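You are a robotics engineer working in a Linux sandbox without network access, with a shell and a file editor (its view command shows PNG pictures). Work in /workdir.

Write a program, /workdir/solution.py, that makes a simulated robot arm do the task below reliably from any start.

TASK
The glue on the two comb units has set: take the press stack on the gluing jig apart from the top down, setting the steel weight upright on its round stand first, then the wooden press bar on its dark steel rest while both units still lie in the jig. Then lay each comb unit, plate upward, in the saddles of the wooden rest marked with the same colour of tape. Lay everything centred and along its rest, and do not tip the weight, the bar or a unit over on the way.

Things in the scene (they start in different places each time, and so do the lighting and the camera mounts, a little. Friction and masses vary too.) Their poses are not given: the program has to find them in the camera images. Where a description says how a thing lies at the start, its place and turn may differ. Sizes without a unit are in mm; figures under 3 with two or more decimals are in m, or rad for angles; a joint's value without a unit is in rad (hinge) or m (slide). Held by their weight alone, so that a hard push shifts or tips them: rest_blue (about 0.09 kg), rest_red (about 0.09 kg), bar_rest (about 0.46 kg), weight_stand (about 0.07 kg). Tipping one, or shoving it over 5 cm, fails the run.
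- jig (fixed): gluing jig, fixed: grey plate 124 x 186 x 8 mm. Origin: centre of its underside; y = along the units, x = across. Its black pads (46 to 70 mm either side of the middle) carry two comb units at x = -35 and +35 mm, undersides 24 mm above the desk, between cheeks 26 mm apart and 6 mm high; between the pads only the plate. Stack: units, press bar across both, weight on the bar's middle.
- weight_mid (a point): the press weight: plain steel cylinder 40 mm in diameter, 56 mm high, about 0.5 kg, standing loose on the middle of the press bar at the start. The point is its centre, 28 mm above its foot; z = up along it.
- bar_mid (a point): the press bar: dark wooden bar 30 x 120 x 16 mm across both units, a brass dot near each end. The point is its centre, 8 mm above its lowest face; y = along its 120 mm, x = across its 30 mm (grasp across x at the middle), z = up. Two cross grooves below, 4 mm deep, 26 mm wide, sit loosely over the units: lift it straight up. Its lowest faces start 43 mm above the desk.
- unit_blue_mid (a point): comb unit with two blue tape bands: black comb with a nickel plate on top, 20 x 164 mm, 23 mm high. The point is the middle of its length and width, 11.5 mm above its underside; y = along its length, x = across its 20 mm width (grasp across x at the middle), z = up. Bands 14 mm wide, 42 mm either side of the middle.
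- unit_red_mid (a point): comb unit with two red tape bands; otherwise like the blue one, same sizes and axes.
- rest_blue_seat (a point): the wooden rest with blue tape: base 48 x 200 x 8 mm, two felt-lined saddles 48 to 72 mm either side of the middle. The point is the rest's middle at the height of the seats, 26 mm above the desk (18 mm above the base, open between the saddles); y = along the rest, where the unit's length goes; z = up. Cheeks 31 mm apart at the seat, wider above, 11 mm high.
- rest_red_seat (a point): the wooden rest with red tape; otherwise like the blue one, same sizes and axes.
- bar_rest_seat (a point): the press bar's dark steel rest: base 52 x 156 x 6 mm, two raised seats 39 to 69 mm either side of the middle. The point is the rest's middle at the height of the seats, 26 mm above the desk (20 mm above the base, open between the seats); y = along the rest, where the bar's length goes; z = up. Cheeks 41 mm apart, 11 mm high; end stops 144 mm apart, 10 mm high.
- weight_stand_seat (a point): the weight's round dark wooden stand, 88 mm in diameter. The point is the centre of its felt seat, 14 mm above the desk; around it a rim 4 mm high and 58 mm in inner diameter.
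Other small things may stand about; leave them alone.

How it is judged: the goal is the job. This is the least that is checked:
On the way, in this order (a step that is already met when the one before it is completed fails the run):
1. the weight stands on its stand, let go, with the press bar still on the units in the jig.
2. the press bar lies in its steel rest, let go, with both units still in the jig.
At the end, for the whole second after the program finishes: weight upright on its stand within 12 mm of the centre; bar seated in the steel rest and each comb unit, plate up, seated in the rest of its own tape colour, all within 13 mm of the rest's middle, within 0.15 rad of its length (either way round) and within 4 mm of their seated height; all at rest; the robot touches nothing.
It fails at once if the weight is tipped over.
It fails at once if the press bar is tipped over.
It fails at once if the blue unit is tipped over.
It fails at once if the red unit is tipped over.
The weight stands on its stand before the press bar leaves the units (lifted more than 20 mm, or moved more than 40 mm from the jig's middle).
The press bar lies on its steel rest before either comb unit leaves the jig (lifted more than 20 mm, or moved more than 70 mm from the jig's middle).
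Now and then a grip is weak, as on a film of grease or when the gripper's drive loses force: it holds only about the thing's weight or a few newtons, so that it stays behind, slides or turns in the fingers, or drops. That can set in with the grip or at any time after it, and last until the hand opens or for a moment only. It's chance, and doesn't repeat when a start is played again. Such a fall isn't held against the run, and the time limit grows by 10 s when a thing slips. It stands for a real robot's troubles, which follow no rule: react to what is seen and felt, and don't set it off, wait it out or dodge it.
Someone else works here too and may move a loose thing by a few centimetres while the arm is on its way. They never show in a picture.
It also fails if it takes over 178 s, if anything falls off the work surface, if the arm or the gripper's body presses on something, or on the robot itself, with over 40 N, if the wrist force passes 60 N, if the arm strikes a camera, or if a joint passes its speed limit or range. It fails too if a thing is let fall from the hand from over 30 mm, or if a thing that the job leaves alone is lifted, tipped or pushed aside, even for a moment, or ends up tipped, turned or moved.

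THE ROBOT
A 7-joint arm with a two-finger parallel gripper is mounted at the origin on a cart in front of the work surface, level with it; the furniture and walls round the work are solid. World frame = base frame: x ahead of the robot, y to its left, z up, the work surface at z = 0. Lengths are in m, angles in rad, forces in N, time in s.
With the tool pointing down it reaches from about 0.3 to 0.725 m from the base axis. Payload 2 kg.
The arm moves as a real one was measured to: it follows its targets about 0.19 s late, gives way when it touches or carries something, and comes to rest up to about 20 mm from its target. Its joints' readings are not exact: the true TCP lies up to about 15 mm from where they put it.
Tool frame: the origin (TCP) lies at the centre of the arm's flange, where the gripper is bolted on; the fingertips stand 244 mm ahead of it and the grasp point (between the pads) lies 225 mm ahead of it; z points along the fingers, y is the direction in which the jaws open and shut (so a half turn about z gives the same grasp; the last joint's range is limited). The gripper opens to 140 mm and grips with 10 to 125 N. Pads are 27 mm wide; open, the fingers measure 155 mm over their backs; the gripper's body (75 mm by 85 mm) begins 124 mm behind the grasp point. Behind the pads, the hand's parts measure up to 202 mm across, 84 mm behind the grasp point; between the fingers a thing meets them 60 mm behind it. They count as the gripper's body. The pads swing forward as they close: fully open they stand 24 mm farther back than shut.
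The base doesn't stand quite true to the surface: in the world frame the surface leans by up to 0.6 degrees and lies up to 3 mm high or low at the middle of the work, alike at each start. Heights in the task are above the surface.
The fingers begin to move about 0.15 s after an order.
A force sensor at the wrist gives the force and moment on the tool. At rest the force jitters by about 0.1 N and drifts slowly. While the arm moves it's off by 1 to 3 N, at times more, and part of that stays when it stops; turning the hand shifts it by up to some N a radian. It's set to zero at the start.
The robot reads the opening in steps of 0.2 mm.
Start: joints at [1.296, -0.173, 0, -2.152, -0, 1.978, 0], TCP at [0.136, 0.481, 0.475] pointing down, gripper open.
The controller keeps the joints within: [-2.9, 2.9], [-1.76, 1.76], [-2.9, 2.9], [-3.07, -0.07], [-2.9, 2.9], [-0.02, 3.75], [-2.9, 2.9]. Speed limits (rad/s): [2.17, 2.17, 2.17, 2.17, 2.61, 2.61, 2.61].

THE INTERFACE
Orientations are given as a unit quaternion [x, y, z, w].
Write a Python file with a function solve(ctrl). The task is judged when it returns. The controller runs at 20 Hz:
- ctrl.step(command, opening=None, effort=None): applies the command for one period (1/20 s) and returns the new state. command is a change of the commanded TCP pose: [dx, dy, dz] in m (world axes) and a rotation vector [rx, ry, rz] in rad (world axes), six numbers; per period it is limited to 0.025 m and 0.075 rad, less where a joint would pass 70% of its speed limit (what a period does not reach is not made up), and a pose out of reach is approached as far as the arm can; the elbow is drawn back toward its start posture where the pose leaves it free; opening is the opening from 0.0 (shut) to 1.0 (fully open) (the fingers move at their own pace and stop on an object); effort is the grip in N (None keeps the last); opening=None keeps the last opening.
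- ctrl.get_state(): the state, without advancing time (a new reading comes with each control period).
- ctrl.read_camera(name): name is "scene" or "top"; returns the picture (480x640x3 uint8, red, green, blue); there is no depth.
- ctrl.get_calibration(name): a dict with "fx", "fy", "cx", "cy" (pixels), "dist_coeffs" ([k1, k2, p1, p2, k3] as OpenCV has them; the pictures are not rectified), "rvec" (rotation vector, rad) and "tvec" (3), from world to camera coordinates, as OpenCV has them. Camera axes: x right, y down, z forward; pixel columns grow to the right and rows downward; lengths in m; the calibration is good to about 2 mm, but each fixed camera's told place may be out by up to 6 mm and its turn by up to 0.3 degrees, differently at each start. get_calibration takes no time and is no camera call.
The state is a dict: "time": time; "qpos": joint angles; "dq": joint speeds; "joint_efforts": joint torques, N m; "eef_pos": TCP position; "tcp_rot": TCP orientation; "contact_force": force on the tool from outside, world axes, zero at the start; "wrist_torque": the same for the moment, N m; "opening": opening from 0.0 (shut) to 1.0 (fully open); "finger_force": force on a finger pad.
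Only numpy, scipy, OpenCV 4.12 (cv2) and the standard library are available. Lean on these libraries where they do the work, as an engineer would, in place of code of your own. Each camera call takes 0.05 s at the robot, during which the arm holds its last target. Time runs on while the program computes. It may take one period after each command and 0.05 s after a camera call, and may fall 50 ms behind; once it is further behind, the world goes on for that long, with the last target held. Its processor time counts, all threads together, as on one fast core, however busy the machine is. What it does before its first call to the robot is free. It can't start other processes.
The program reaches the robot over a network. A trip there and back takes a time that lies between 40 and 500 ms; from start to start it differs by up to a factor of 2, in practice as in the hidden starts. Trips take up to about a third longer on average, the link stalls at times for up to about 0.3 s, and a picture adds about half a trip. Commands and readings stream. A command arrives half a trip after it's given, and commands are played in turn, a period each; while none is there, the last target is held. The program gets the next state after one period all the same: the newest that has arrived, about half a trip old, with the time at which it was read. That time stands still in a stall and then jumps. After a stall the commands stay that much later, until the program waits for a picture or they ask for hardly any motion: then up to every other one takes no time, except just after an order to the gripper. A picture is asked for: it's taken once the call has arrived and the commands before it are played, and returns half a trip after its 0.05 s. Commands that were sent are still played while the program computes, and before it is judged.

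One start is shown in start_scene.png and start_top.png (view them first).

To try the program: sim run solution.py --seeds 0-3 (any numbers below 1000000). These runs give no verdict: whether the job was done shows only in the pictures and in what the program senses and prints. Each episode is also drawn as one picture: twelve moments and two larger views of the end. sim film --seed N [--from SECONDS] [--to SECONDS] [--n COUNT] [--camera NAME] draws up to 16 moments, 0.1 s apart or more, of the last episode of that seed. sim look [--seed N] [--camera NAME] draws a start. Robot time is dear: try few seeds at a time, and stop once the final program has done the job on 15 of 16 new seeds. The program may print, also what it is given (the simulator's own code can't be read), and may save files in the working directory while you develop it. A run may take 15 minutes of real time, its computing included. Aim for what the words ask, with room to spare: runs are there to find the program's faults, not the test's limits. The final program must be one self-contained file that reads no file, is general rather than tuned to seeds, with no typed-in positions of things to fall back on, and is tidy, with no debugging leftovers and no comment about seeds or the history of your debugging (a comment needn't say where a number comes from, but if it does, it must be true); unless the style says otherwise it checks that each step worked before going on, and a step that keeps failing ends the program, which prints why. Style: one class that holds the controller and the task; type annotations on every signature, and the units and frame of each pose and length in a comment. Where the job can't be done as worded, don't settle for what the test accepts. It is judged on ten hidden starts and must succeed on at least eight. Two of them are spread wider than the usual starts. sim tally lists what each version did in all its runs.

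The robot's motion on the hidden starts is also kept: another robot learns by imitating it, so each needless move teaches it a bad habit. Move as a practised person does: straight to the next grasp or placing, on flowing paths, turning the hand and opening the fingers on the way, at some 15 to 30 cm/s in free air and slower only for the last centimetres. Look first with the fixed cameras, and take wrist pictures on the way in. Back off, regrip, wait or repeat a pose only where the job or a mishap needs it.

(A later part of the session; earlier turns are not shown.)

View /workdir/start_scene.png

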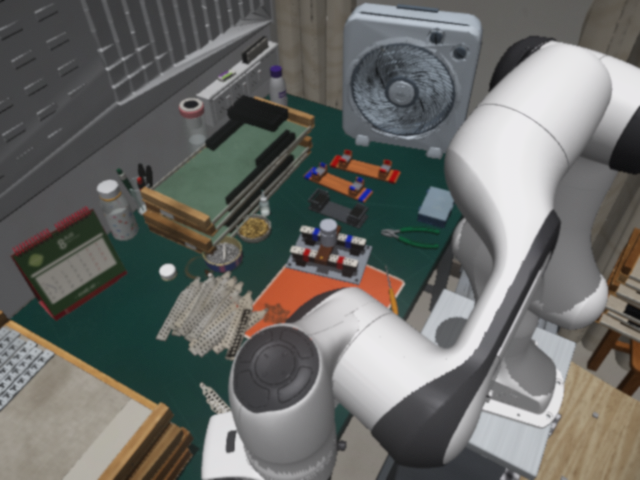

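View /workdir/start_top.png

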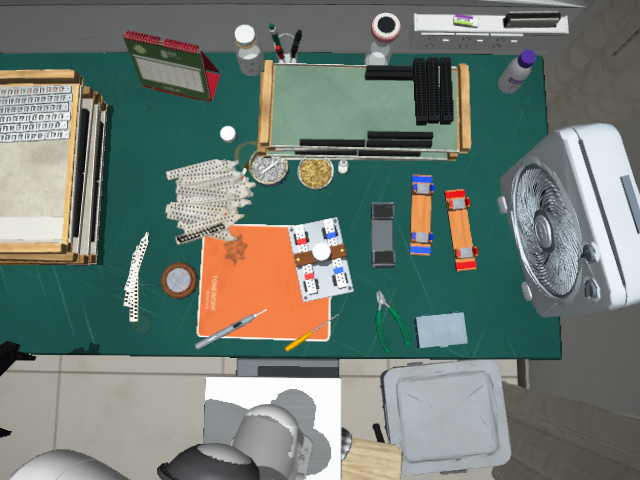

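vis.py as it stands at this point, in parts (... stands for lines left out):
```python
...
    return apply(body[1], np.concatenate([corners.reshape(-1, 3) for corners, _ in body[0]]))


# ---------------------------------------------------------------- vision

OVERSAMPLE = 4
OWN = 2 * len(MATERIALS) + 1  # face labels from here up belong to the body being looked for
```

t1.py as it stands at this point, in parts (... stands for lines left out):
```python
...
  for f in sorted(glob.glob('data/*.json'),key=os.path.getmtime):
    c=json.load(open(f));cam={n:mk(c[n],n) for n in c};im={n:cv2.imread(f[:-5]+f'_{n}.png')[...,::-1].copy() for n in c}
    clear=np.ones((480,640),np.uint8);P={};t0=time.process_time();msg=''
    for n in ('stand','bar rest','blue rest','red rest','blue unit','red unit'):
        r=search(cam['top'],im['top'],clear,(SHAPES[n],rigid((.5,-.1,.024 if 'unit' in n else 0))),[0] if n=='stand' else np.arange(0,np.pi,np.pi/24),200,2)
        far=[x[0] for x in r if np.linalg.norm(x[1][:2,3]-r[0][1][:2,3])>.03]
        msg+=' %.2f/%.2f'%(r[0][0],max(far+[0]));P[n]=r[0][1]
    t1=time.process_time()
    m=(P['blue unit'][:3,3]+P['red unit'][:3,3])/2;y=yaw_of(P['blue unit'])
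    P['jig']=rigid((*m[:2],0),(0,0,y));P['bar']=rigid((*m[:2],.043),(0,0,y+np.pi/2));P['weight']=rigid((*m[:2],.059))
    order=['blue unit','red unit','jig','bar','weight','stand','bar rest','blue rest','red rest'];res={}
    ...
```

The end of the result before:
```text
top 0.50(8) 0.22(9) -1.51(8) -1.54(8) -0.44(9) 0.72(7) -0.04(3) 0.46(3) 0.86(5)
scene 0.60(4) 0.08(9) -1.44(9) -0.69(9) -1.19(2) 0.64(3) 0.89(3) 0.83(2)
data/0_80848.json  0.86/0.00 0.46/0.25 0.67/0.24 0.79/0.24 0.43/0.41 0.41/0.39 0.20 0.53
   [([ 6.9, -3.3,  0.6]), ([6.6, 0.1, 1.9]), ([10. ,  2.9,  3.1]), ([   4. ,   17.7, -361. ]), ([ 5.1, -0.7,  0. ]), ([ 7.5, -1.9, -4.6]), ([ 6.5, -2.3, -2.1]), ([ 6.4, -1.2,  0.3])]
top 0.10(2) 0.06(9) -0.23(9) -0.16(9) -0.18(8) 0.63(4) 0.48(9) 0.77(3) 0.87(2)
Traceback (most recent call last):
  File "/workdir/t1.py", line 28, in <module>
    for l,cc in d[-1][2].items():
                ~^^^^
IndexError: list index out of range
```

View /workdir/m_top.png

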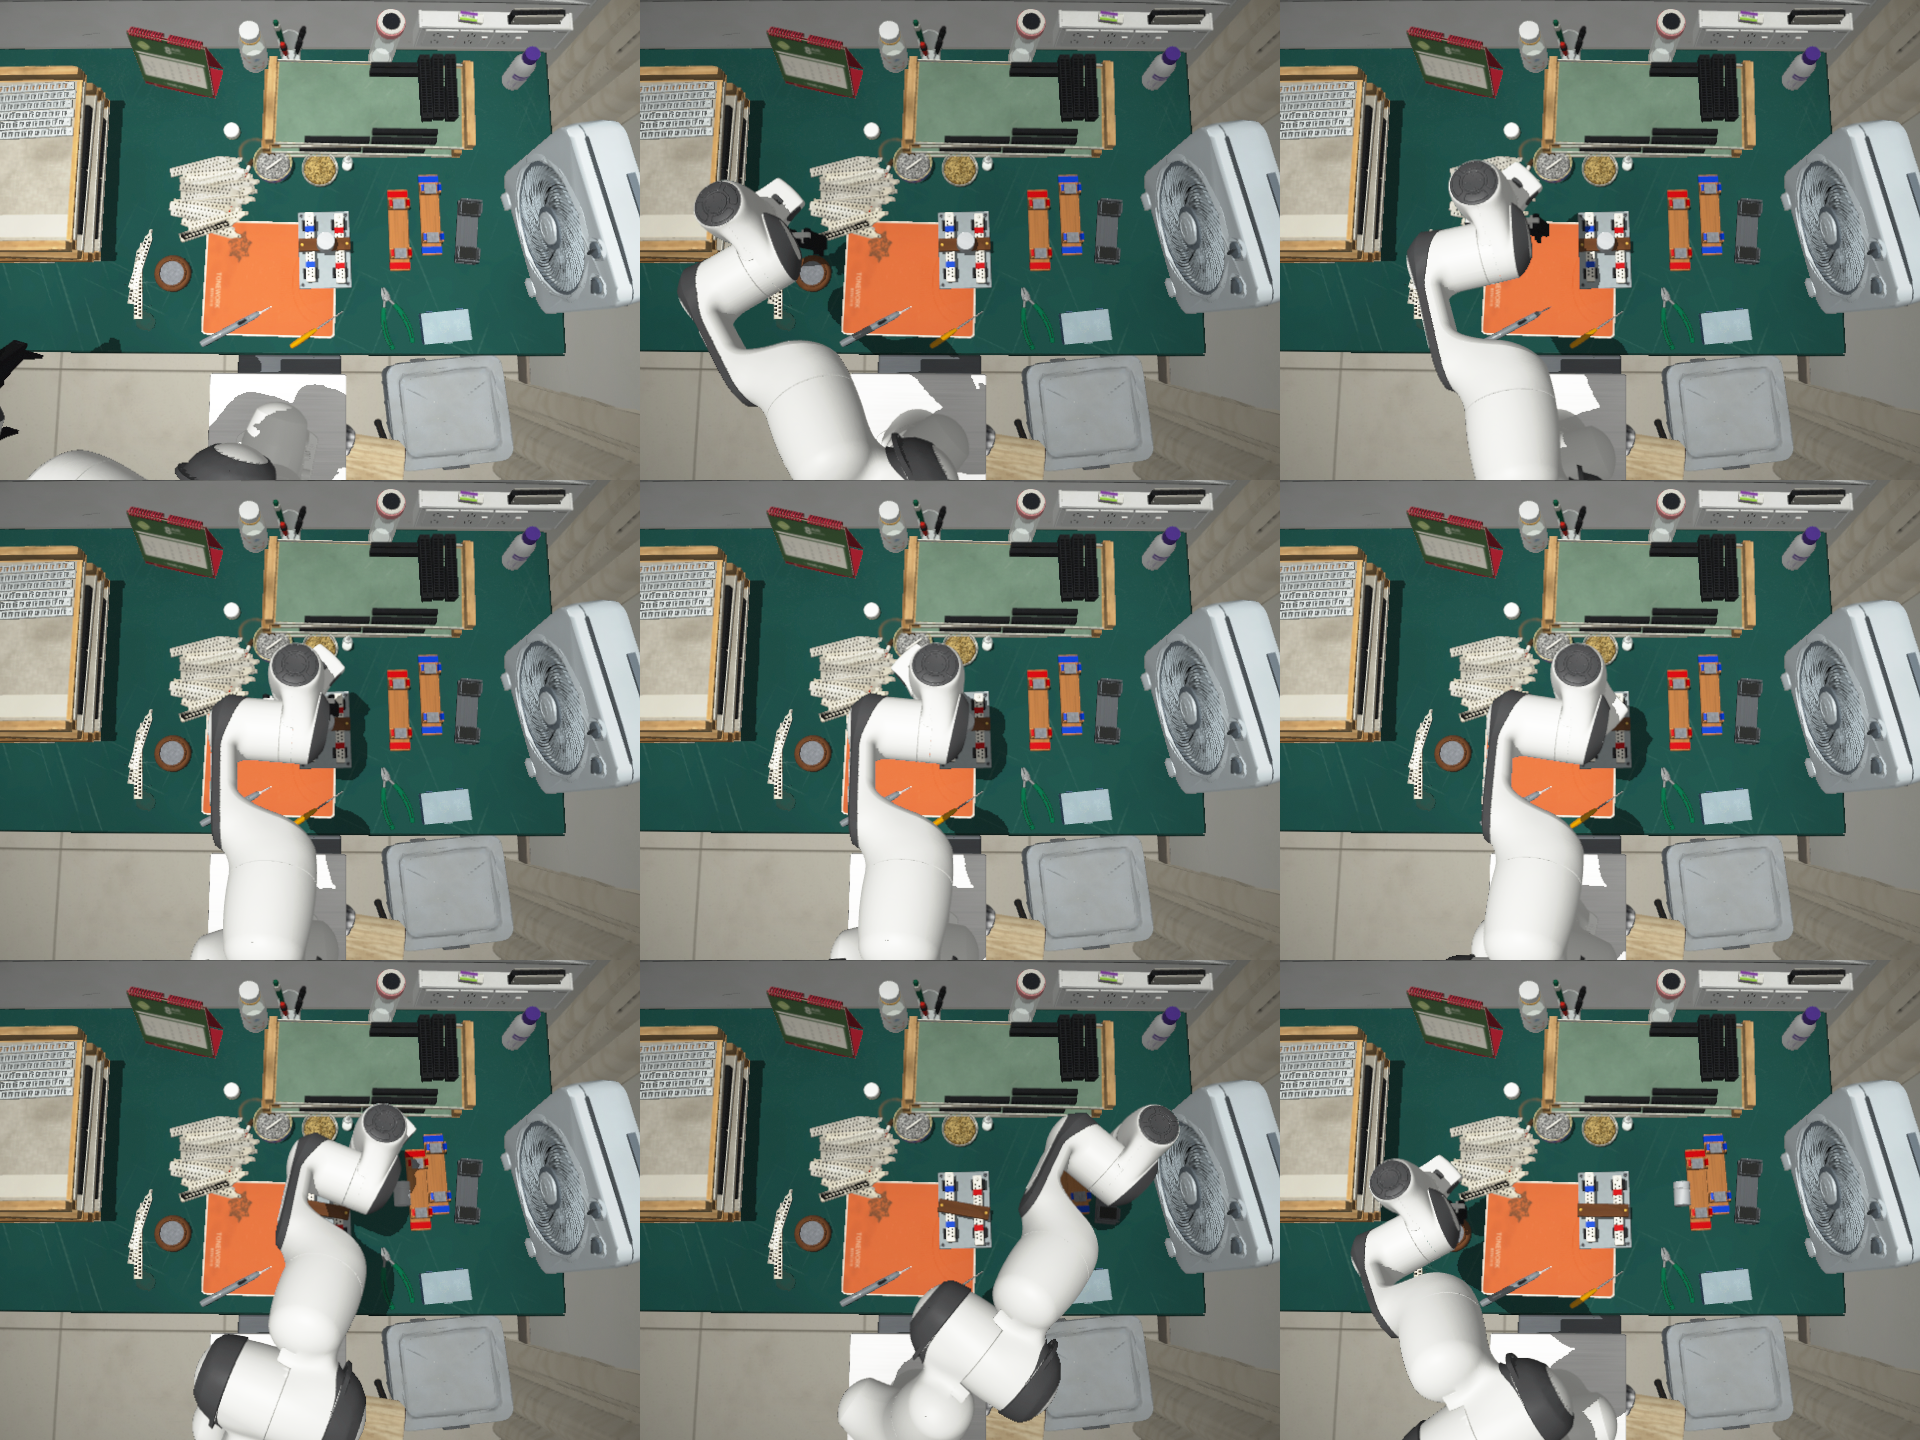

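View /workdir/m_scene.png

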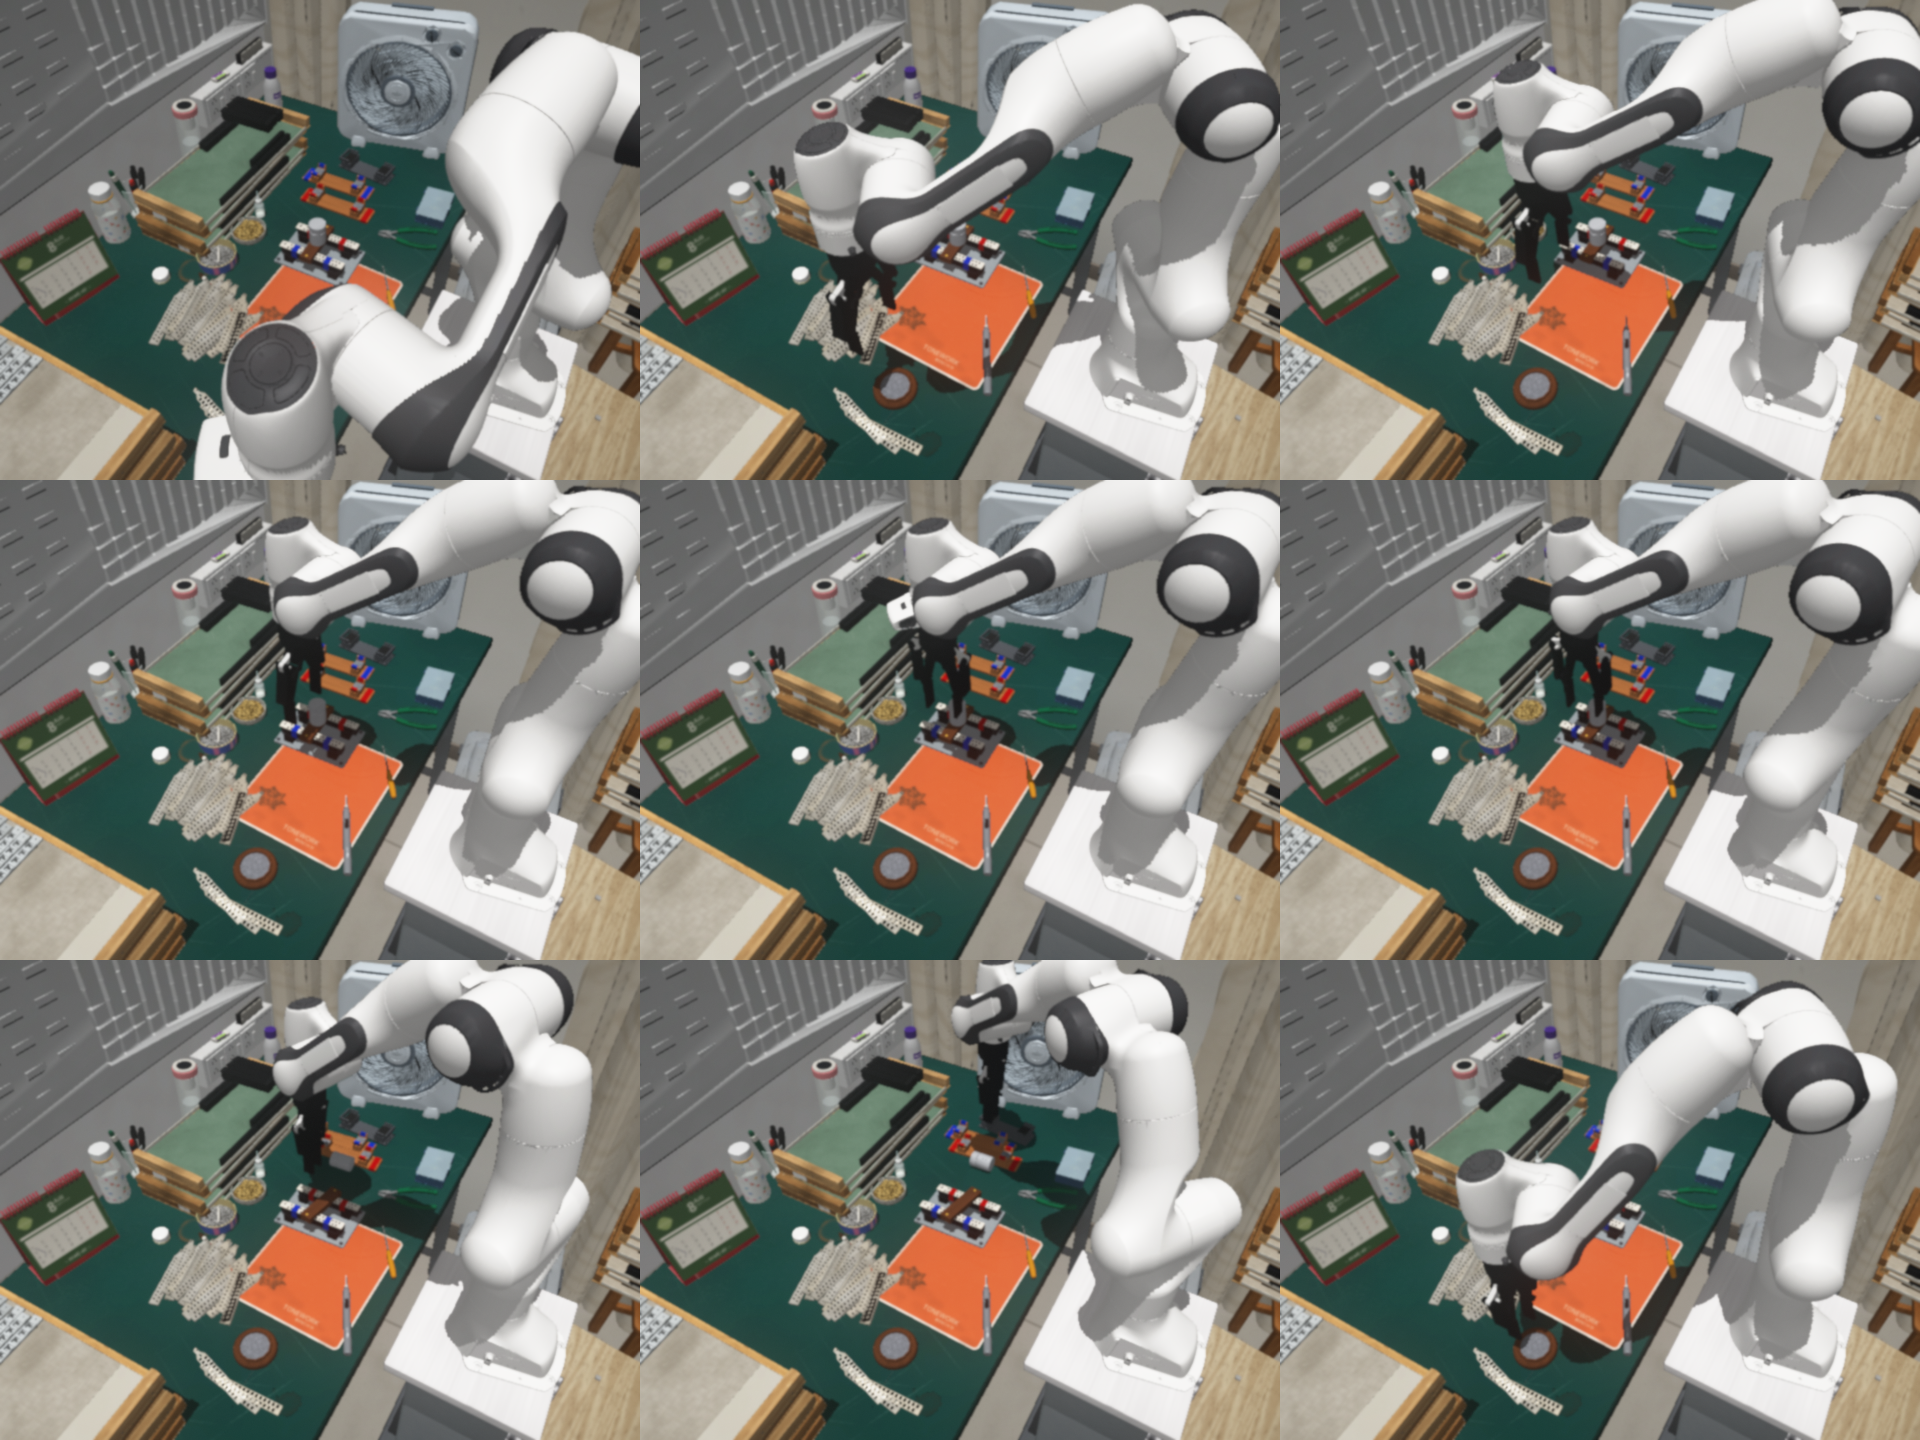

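```bash
cd /workdir; python3 - <<'E'
s=open('vis.py').read()
s=s.replace('''# ---------------------------------------------------------------- vision
''','''# Where each thing lies in the jig's frame at the start; half a turn of the jig swaps the colours.
STACK = {"jig": rigid(), "blue unit": rigid((-0.035, 0, 0.024)), "red unit": rigid((0.035, 0, 0.024)),
         "bar": rigid((0, 0, 0.043), (0, 0, np.pi / 2)), "weight": rigid((0, 0, 0.059))}
STACK_SHAPE = [(apply(pose, corners), material) for name, pose in STACK.items() for corners, material in SHAPES[name]]

# ---------------------------------------------------------------- vision
''')
open('vis.py','w').write(s)
s=open('t1.py').read()
s=s.replace("'red rest','blue unit','red unit'):","'red rest','stack'):").replace("(SHAPES[n],rigid((.5,-.1,.024 if 'unit' in n else 0)))","(SHAPES.get(n,STACK_SHAPE),rigid((.5,-.1,0)))").replace("np.arange(0,np.pi,np.pi/24)","np.arange(0,np.pi*(1+(n=='stack')),np.pi/18)")
a=s.index("    m=(P['blue");b=s.index("    order=")
s=s[:a]+"    st,_=align(cam['top'],im['top'],clear,STACK_SHAPE,slider(P.pop('stack')),3,[]);P.update({n:st@p for n,p in STACK.items()})\n"+s[b:]
open('t1.py','w').write(s)
E
export OMP_NUM_THREADS=1 OPENBLAS_NUM_THREADS=1; python3 t1.py
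```

```text
top 0.64(4) 0.68(2) 0.73(2) 0.42(5) 0.37(5) 0.57(6) 0.11(3) 0.46(3) 0.86(6)
scene 0.85(6) 0.84(6) 0.55(7) 0.83(5) 0.93(5) 0.65(2) 0.88(3) 0.93(2)
data/0_80848.json  0.86/0.00 0.48/0.25 0.67/0.22 0.73/0.23 0.58/0.12 0.25 0.49
   [([ 7.3, -2.8,  0.2]), ([ 6.7, -3. ,  0.3]), ([ 6.6, -4.1, -0. ]), ([ 8.7, -1.8,  0. ]), ([11.2, -2. ,  0. ]), ([ 7.3, -1.6,  2.9]), ([ 6.4, -2.3, -2.1]), ([ 6.2, -1.2,  0.2])]
top 0.63(2) 0.64(4) 0.72(5) 0.64(9) 0.71(6) 0.64(4) 0.48(9) 0.77(3) 0.87(2)
scene 0.88(6) 0.89(5) 0.68(5) 0.85(5) 0.93(4) 0.49(3) 0.87(3) 0.93(2)
data/0_80846.json  0.81/0.00 0.48/0.27 0.62/0.18 0.73/0.19 0.48/0.10 0.28 0.52
   [([-11.6,  -0.1,  -0.1]), ([-11.3,   0.2,   0.3]), ([-10.7,  -1.5,   0.2]), ([-10.9,   0.7,   0.6]), ([-9.5, -1.1,  0. ]), ([-13. ,   3.5,  -0.8]), ([-12.5,   3.6,   0.6]), ([-12.4,   2.2,   0.5])]
top 0.75(2) 0.72(2) 0.70(2) 0.65(3) 0.79(8) 0.73(2) 0.51(6) 0.60(4) 0.44(4)
scene 0.79(5) 0.87(5) 0.56(9) 0.85(6) 0.90(5) 0.62(2) 0.81(3) 0.88(2)
data/2_97700.json  0.93/0.00 0.52/0.26 0.58/0.16 0.52/0.16 0.50/0.11 0.27 0.50
   [([-8.9,  9.7,  0.5]), ([-9.1,  9.6,  0.4]), ([-10.1,  10.9,  -0.1]), ([-9.6,  8.8,  1.1]), ([-8.6,  9. ,  0. ]), ([-10.2,  12.9,  -0.6]), ([-10. ,  13.4,   2.1]), ([-9.2, 13.8,  2.4])]
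top 0.68(7) 0.69(9) 0.76(3) 0.60(5) 0.78(5) 0.43(3) 0.61(9) 0.84(6) 0.84(9)
scene 0.90(2) 0.88(2) 0.48(3) 0.84(3) 0.94(2) 0.72(2) 0.90(2) 0.94(2)
data/2_97943.json  0.77/0.00 0.47/0.26 0.63/0.52 0.61/0.37 0.41/0.11 0.27 0.47
   [([ 3.9,  2.9, -0.9]), ([ 4.2,  3.2, -0.1]), ([ 5.1,  1.1, -0.2]), ([4.9, 4. , 0.9]), ([3.6, 3.3, 0. ]), ([ 4.7,  3.1, -1.3]), ([4.3, 3.8, 0.2]), ([4. , 3.6, 0.2])]
top 0.69(2) 0.73(2) 0.75(3) 0.72(8) 0.82(9) 0.79(9) 0.47(9) 0.32(4) 0.83(8)
scene 0.45(7) 0.62(5) 0.24(5) 0.74(3) 0.79(6) 0.63(3) 0.89(5) 0.92(3)
data/2_97871.json  0.86/0.00 0.47/0.29 0.58/0.57 0.69/0.44 0.35/0.13 0.25 0.57
   [([ 6.7,  0.1, -1.1]), ([ 7.9, -2.1,  0.7]), ([ 8.2, -2.8, -0.1]), ([ 7.9, -1.8,  1.3]), ([ 5.9, -1.9,  0. ]), ([ 9.5, -1.4,  1.4]), ([ 9.5, -2.2, -2.9]), ([ 7.9, -1. ,  0.7])]
top 0.76(2) 0.72(2) 0.80(2) 0.56(8) 0.90(9) 0.77(3) 0.33(6) 0.81(8) 0.84(6)
scene 0.93(4) 0.88(5) 0.75(6) 0.81(5) 0.89(4) 0.78(3) 0.91(2) 0.95(2)
data/2_97958.json  0.89/0.00 0.47/0.28 0.56/0.50 0.68/0.44 0.42/0.11 0.28 0.51
   [([ 6.2, -2.5,  0.6]), ([ 5.9, -1.8,  0.7]), ([ 6.2, -3.5,  0.7]), ([ 7. , -2.7,  0.9]), ([ 6., -3.,  0.]), ([10.6, -4. ,  1.7]), ([ 7. , -2.5,  0.8]), ([ 7.9, -3.7,  0.8])]
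top 0.63(3) 0.73(2) 0.80(2) 0.63(3) 0.68(4) 0.80(3) 0.33(3) 0.16(5) 0.66(8)
scene 0.84(6) 0.88(6) 0.60(4) 0.86(4) 0.96(6) 0.67(5) 0.00(2)
data/6_3356.json  0.83/0.00 0.49/0.23 0.54/0.43 0.63/0.37 0.40/0.12 0.26 0.46
   [([7.4, 0.9, 0.1]), ([ 6.8,  0.6, -0.1]), ([ 7.2, -0.3,  0.3]), ([6.7, 1.5, 0.5]), ([8.4, 1.5, 0. ]), ([8.7, 1.4, 0.5]), ([ 7.2,  0.3, -3.6]), ([5.9, 2.8, 0.7])]
top 0.72(2) 0.77(2) 0.84(3) 0.71(3) 0.87(4) 0.78(8) 0.44(6) 0.52(4) 0.85(6)
scene 0.90(6) 0.83(7) 0.55(6) 0.83(4) 0.95(4) 0.75(3) 0.93(3) 0.95(3)
data/6_4341.json  0.91/0.00 0.57/0.25 0.64/0.16 0.73/0.16 0.50/0.11 0.27 0.57
   [([-8.2,  2.5,  0.1]), ([-7.5,  2.9, -0. ]), ([-7.1,  1. , -0.3]), ([-7.8,  2.4, -0.1]), ([-7.9,  3. ,  0. ]), ([-8.9,  4.8, -0.7]), ([-10.4,   4. ,  -1.8]), ([-9.6,  4.4,  0.1])]
top 0.72(2) 0.75(2) 0.79(2) 0.59(2) 0.89(8) 0.69(3) 0.29(8) 0.38(5) 0.83(7)
scene 0.88(6) 0.88(6) 0.45(7) 0.80(5) 0.95(5) 0.53(4) 0.92(4) 0.92(3)
data/6_5227.json  0.91/0.00 0.58/0.28 0.60/0.14 0.57/0.14 0.47/0.11 0.27 0.50
   [([-10.5,   1.9,   0. ]), ([-9.9,  2.3,  0.4]), ([-9.7,  0.4, -0.1]), ([-9.7,  2.5,  0.7]), ([-10.3,   1.5,   0. ]), ([-8. ,  4.7, -1.1]), ([-10.8,   3.8,  -2.7]), ([-10.4,   4.4,   0.3])]
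top 0.74(2) 0.75(2) 0.78(3) 0.64(2) 0.76(4) 0.81(2) 0.27(6) 0.76(2) 0.87(6)
scene 0.90(3) 0.52(3) 0.18(2) 0.87(3) 0.92(5) 0.80(4) 0.90(3) 0.94(2)
data/6_5214.json  0.93/0.00 0.48/0.25 0.64/0.16 0.63/0.16 0.37/0.13 0.27 0.34
   [([ 8.7, -2.7, -0.3]), ([ 9.2, -1.4, -0.1]), ([ 9.3, -3.9, -0.1]), ([ 9.6, -1.7,  1.3]), ([10.5, -3.7,  0. ]), ([ 9.8, -3.4, -3.9]), ([10.3, -3.6,  0.2]), ([ 9.3, -2.8,  0.2])]
top 0.66(2) 0.65(2) 0.69(4) 0.34(9) 0.84(6) 0.65(3) 0.62(5) 0.73(8) 0.84(8)
scene 0.92(2) 0.46(2) 0.13(4) 0.88(4) 0.95(2) 0.71(4) 0.00(2)
data/8_9351.json  0.78/0.00 0.47/0.24 0.60/0.47 0.73/0.17 0.33/0.11 0.25 0.47
   [([ 0.2, -0.3,  0.1]), ([ 0.5, -0. , -0.6]), ([ 1.1, -1.6, -0.8]), ([ 1.3,  0.1, -0.3]), ([0.4, 0. , 0. ]), ([2.2, 0.5, 0.4]), ([ 0.2, -0.1,  0.3]), ([0.2, 0. , 0. ])]
top 0.71(2) 0.74(2) 0.78(3) 0.51(7) 0.46(3) 0.52(6) 0.40(5) 0.59(3) 0.76(3)
scene 0.68(6) 0.48(7) -0.09(8) 0.78(7) 0.84(5) 0.62(4) 0.00(8)
data/10_11424.json  0.86/0.00 0.54/0.26 0.58/0.56 0.71/0.45 0.48/0.12 0.26 0.48
   [([ 4.4, -1.7,  0.5]), ([ 4.3, -0.9,  0.3]), ([ 4.8, -1.6, -0.6]), ([ 3.8, -0.5,  0.9]), ([2.6, 1.7, 0. ]), ([ 5.3, -1. , -0.7]), ([ 3.3, -0.3, -1. ]), ([4.1, 2.4, 1.3])]
top 0.73(2) 0.67(2) 0.83(4) 0.65(4) 0.73(7) 0.52(4) 0.51(8) 0.79(9) 0.82(9)
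scene 0.92(2) 0.90(2) 0.72(3) 0.87(2) 0.94(4) 0.75(3) 0.91(2) 0.92(2)
data/10_11825.json  0.83/0.00 0.54/0.28 0.54/0.26 0.53/0.19 0.50/0.12 0.26 0.45
   [([ 0.6, -7.8,  0.2]), ([ 0.6, -7.5,  0.2]), ([ 1.2, -7.8,  0.2]), ([ 1.8, -7. ,  0.7]), ([ 2.3, -5.8,  0. ]), ([ 2.1, -9. ,  0.5]), ([ 1.6, -7.9, -0.2]), ([ 0.9, -7.4,  0. ])]
top 0.72(2) 0.79(2) 0.83(2) 0.66(9) 0.63(4) 0.79(4) 0.45(4) 0.84(5) 0.80(9)
scene 0.67(2) 0.84(2) 0.44(3) 0.76(3) 0.97(4) 0.74(3) 0.91(3) 0.95(2)
data/10_12005.json  0.78/0.00 0.47/0.22 0.71/0.52 0.58/0.57 0.40/0.10 0.26 0.40
   [([-5.7, -4.5, -0.1]), ([-6.1, -4.6, -0.1]), ([-5.4, -6. , -0.1]), ([-5.9, -4.1, -0.1]), ([-7.3, -6.8,  0. ]), ([-5.6, -3.9,  0.3]), ([-6.4, -3.5,  0.2]), ([-6.4, -4.3, -0.3])]
('top', 'blue unit', 'blue', 0) [ 16.7  31.3 126.6] [14.6 16.7 23.1]
('top', 'blue unit', 'blue', 1) [ 60.8 113.4 254. ] [19.4 18.8 17.7]
('top', 'blue unit', 'nickel', 0) [132.4 132.8 129.5] [7.5 7.6 9.7]
('top', 'blue unit', 'nickel', 1) [247.3 246.8 244.3] [13.5 13.8 15.4]
('top', 'blue unit', 'black', 0) [75.9 77.9 77.9] [39.3 38.3 39.9]
('top', 'red unit', 'red', 0) [133.   22.5  21.4] [30.3 21.3 21.9]
('top', 'red unit', 'red', 1) [249.8  50.8  52.2] [12.8 20.1 19.2]
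('top', 'red unit', 'nickel', 0) [141.1 140.9 136. ] [14.4 15.2 15.8]
('top', 'red unit', 'nickel', 1) [245.5 247.6 245.4] [11.4 11.7 13.3]
('top', 'red unit', 'black', 0) [98.  95.2 84.9] [52.2 49.  46.6]
('top', 'jig', 'plate', 0) [192.3  49.6  23.2] [38.1 36.8 47.8]
('top', 'jig', 'plate', 1) [193.9 200.3 205.5] [24.5 23.4 23.7]
('top', 'jig', 'black', 0) [73.1 71.  72.3] [22.7 23.1 24.4]
('top', 'jig', 'black', 1) [57.  57.  57.8] [14.7 12.8 13.3]
('top', 'bar', 'walnut', 0) [55.1 56.3 57.5] [29.6 40.3 47.1]
('top', 'bar', 'walnut', 1) [121.8  75.6  48.2] [16.4 10.3  8.9]
('top', 'bar', 'brass', 0) [120.9  92.3  40.1] [2.7 2.3 0.8]
('top', 'bar', 'brass', 1) [225.5 206.2  85. ] [32.9 38.9 14.4]
('top', 'weight', 'steel', 0) [98.7 94.8 93.7] [16.3 16.  15.2]
('top', 'weight', 'steel', 1) [237.3 238.9 240.2] [11.4 11.5 12.4]
('top', 'stand', 'walnut', 0) [39.  35.5 25.9] [14.  12.6 11.9]
('top', 'stand', 'walnut', 1) [121.7  76.5  47.5] [11.4  6.3  5. ]
('top', 'stand', 'felt', 0) [85.8 75.6 73.6] [ 8.6  7.5 11.6]
('top', 'stand', 'felt', 1) [171.7 174.3 181.5] [15.9 15.8 16.1]
('top', 'bar rest', 'dark steel', 0) [55.9 63.9 66.2] [12.3 12.  11.8]
('top', 'bar rest', 'dark steel', 1) [108.  112.3 117.7] [6.4 7.1 6. ]
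('top', 'bar rest', 'black', 0) [24.7 22.1 25.6] [4.6 4.9 5.8]
('top', 'bar rest', 'black', 1) [53.2 53.1 53. ] [5.  5.  4.7]
('top', 'blue rest', 'wood', 0) [61.4 43.8 27.6] [29.6 12.8  7.1]
('top', 'blue rest', 'wood', 1) [219.5 149.4  79.6] [16.7 15.3  9.7]
('top', 'blue rest', 'felt', 0) [86.8 86.1 87.1] [6.3 7.7 9.5]
('top', 'blue rest', 'felt', 1) [175.  178.3 186.2] [16.4 16.5 16.8]
('top', 'blue rest', 'blue', 0) [ 59.   46.1 118.8] [20.6 26.  18.9]
('top', 'blue rest', 'blue', 1) [ 47.2  89.3 227.9] [75.8 26.6 79.5]
('top', 'red rest', 'wood', 0) [63.  43.5 27.4] [18.3 12.3  9.5]
('top', 'red rest', 'wood', 1) [217.2 146.2  79. ] [22.2 18.1 10.2]
('top', 'red rest', 'felt', 0) [86.5 86.4 88.3] [6.3 7.6 8.6]
('top', 'red rest', 'felt', 1) [177.9 179.9 192. ] [16.9 17.1 16.8]
('top', 'red rest', 'red', 0) [124.1  51.4  21.7] [13.2 18.9 15.2]
('top', 'red rest', 'red', 1) [233.8  37.2  37.6] [11.9 17.2 16.9]
('scene', 'blue unit', 'blue', 0) [ 8.3 23.7 85.4] [15.6 10.8 15.5]
('scene', 'blue unit', 'blue', 1) [ 31.6  51.7 196.8] [ 8.3  8.7 24.4]
('scene', 'blue unit', 'nickel', 0) [171.  165.7 149.8] [26.7 24.  19.9]
('scene', 'blue unit', 'nickel', 1) [227.5 220.1 205. ] [21.4 23.6 23.5]
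('scene', 'blue unit', 'black', 0) [23.2 22.7 22.4] [34.2 34.2 33.3]
('scene', 'red unit', 'red', 0) [92.3  3.5  4.6] [17.6 16.3 14.7]
('scene', 'red unit', 'red', 1) [191.2  27.1  25.5] [16.4  8.   7.2]
('scene', 'red unit', 'nickel', 0) [166.8 158.5 143.1] [30.2 29.1 27.3]
('scene', 'red unit', 'nickel', 1) [220.1 214.  200.5] [13.3 15.2 17.6]
('scene', 'red unit', 'black', 0) [30.4 28.7 28.7] [32.6 31.5 29.9]
('scene', 'jig', 'plate', 0) [131.5 111.  112.9] [22.3 26.7 29. ]
('scene', 'jig', 'plate', 1) [141.6 147.8 147.4] [14.9 14.2 14. ]
('scene', 'jig', 'black', 0) [27.9 24.6 24.7] [26.1 24.8 23.7]
('scene', 'jig', 'black', 1) [32.7 29.3 33.6] [28.7 28.6 27.2]
('scene', 'bar', 'walnut', 0) [47.  31.4 24.8] [10.   7.9  7.5]
('scene', 'bar', 'walnut', 1) [96.3 53.9 33.1] [15.1  9.2  7.6]
('scene', 'bar', 'brass', 0) [123.4  93.8  39.6] [2.  2.  0.9]
('scene', 'bar', 'brass', 1) [223.9 165.7  63.5] [16.  14.2  5.1]
('scene', 'weight', 'steel', 0) [85.7 84.6 85. ] [16.6 15.7 16. ]
('scene', 'weight', 'steel', 1) [193.5 195.4 196.9] [18.9 17.5 18.5]
('scene', 'bar rest', 'dark steel', 0) [36.3 40.2 38.6] [7.9 7.5 7.4]
('scene', 'bar rest', 'dark steel', 1) [76.5 79.2 84. ] [8.1 8.3 6.3]
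('scene', 'bar rest', 'black', 0) [24.  20.2 23.2] [3.8 3.5 3.5]
('scene', 'bar rest', 'black', 1) [35.  34.5 33.7] [6.1 5.9 5.2]
('scene', 'blue rest', 'wood', 0) [61.5 37.6 25.9] [16.4  9.8  6.8]
('scene', 'blue rest', 'wood', 1) [183.7 109.6  57.5] [19.2 11.1  5.5]
('scene', 'blue rest', 'felt', 0) [84.2 85.7 87.9] [7.1 5.3 5.9]
('scene', 'blue rest', 'felt', 1) [149.5 152.3 162.4] [18.9 18.3 16.9]
('scene', 'blue rest', 'blue', 0) [ -1.6  14.4 136.8] [ 9.9  6.8 14.6]
('scene', 'blue rest', 'blue', 1) [ 24.5  46.5 187.3] [ 6.6  5.4 11.5]
('scene', 'red rest', 'wood', 0) [74.8 43.8 29.1] [17.7 10.6  6.3]
('scene', 'red rest', 'wood', 1) [185.5 111.   57.9] [20.2 13.   7.3]
('scene', 'red rest', 'felt', 0) [78.4 84.  88.7] [6.8 5.9 6.2]
('scene', 'red rest', 'felt', 1) [150.  155.2 165.5] [20.3 20.8 22.1]
('scene', 'red rest', 'red', 0) [84.9 -5.8  5.5] [13.3 18.6 10.4]
('scene', 'red rest', 'red', 1) [188.   18.3  14.5] [18.7  7.8  6.4]
('scene', 'blue rest', 'dark steel', 0) [43.  44.6 48.1] [6.1 5.4 3.6]
('scene', 'blue rest', 'dark steel', 1) [82.6 79.6 87.2] [10.4 10.9  9.2]
('scene', 'blue rest', 'black', 0) [23.9 21.7 26.2] [3.2 3.  2.6]
('scene', 'blue rest', 'black', 1) [40.5 40.1 40.3] [9.7 9.3 8.3]
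('top', 'red unit', 'black', 1) [36.3 36.2 36. ] [0. 0. 0.]
('top', 'blue unit', 'black', 1) [41.2 41.  40.1] [0. 0. 0.]
```

View /workdir/m_top.png

View /workdir/m_scene.png

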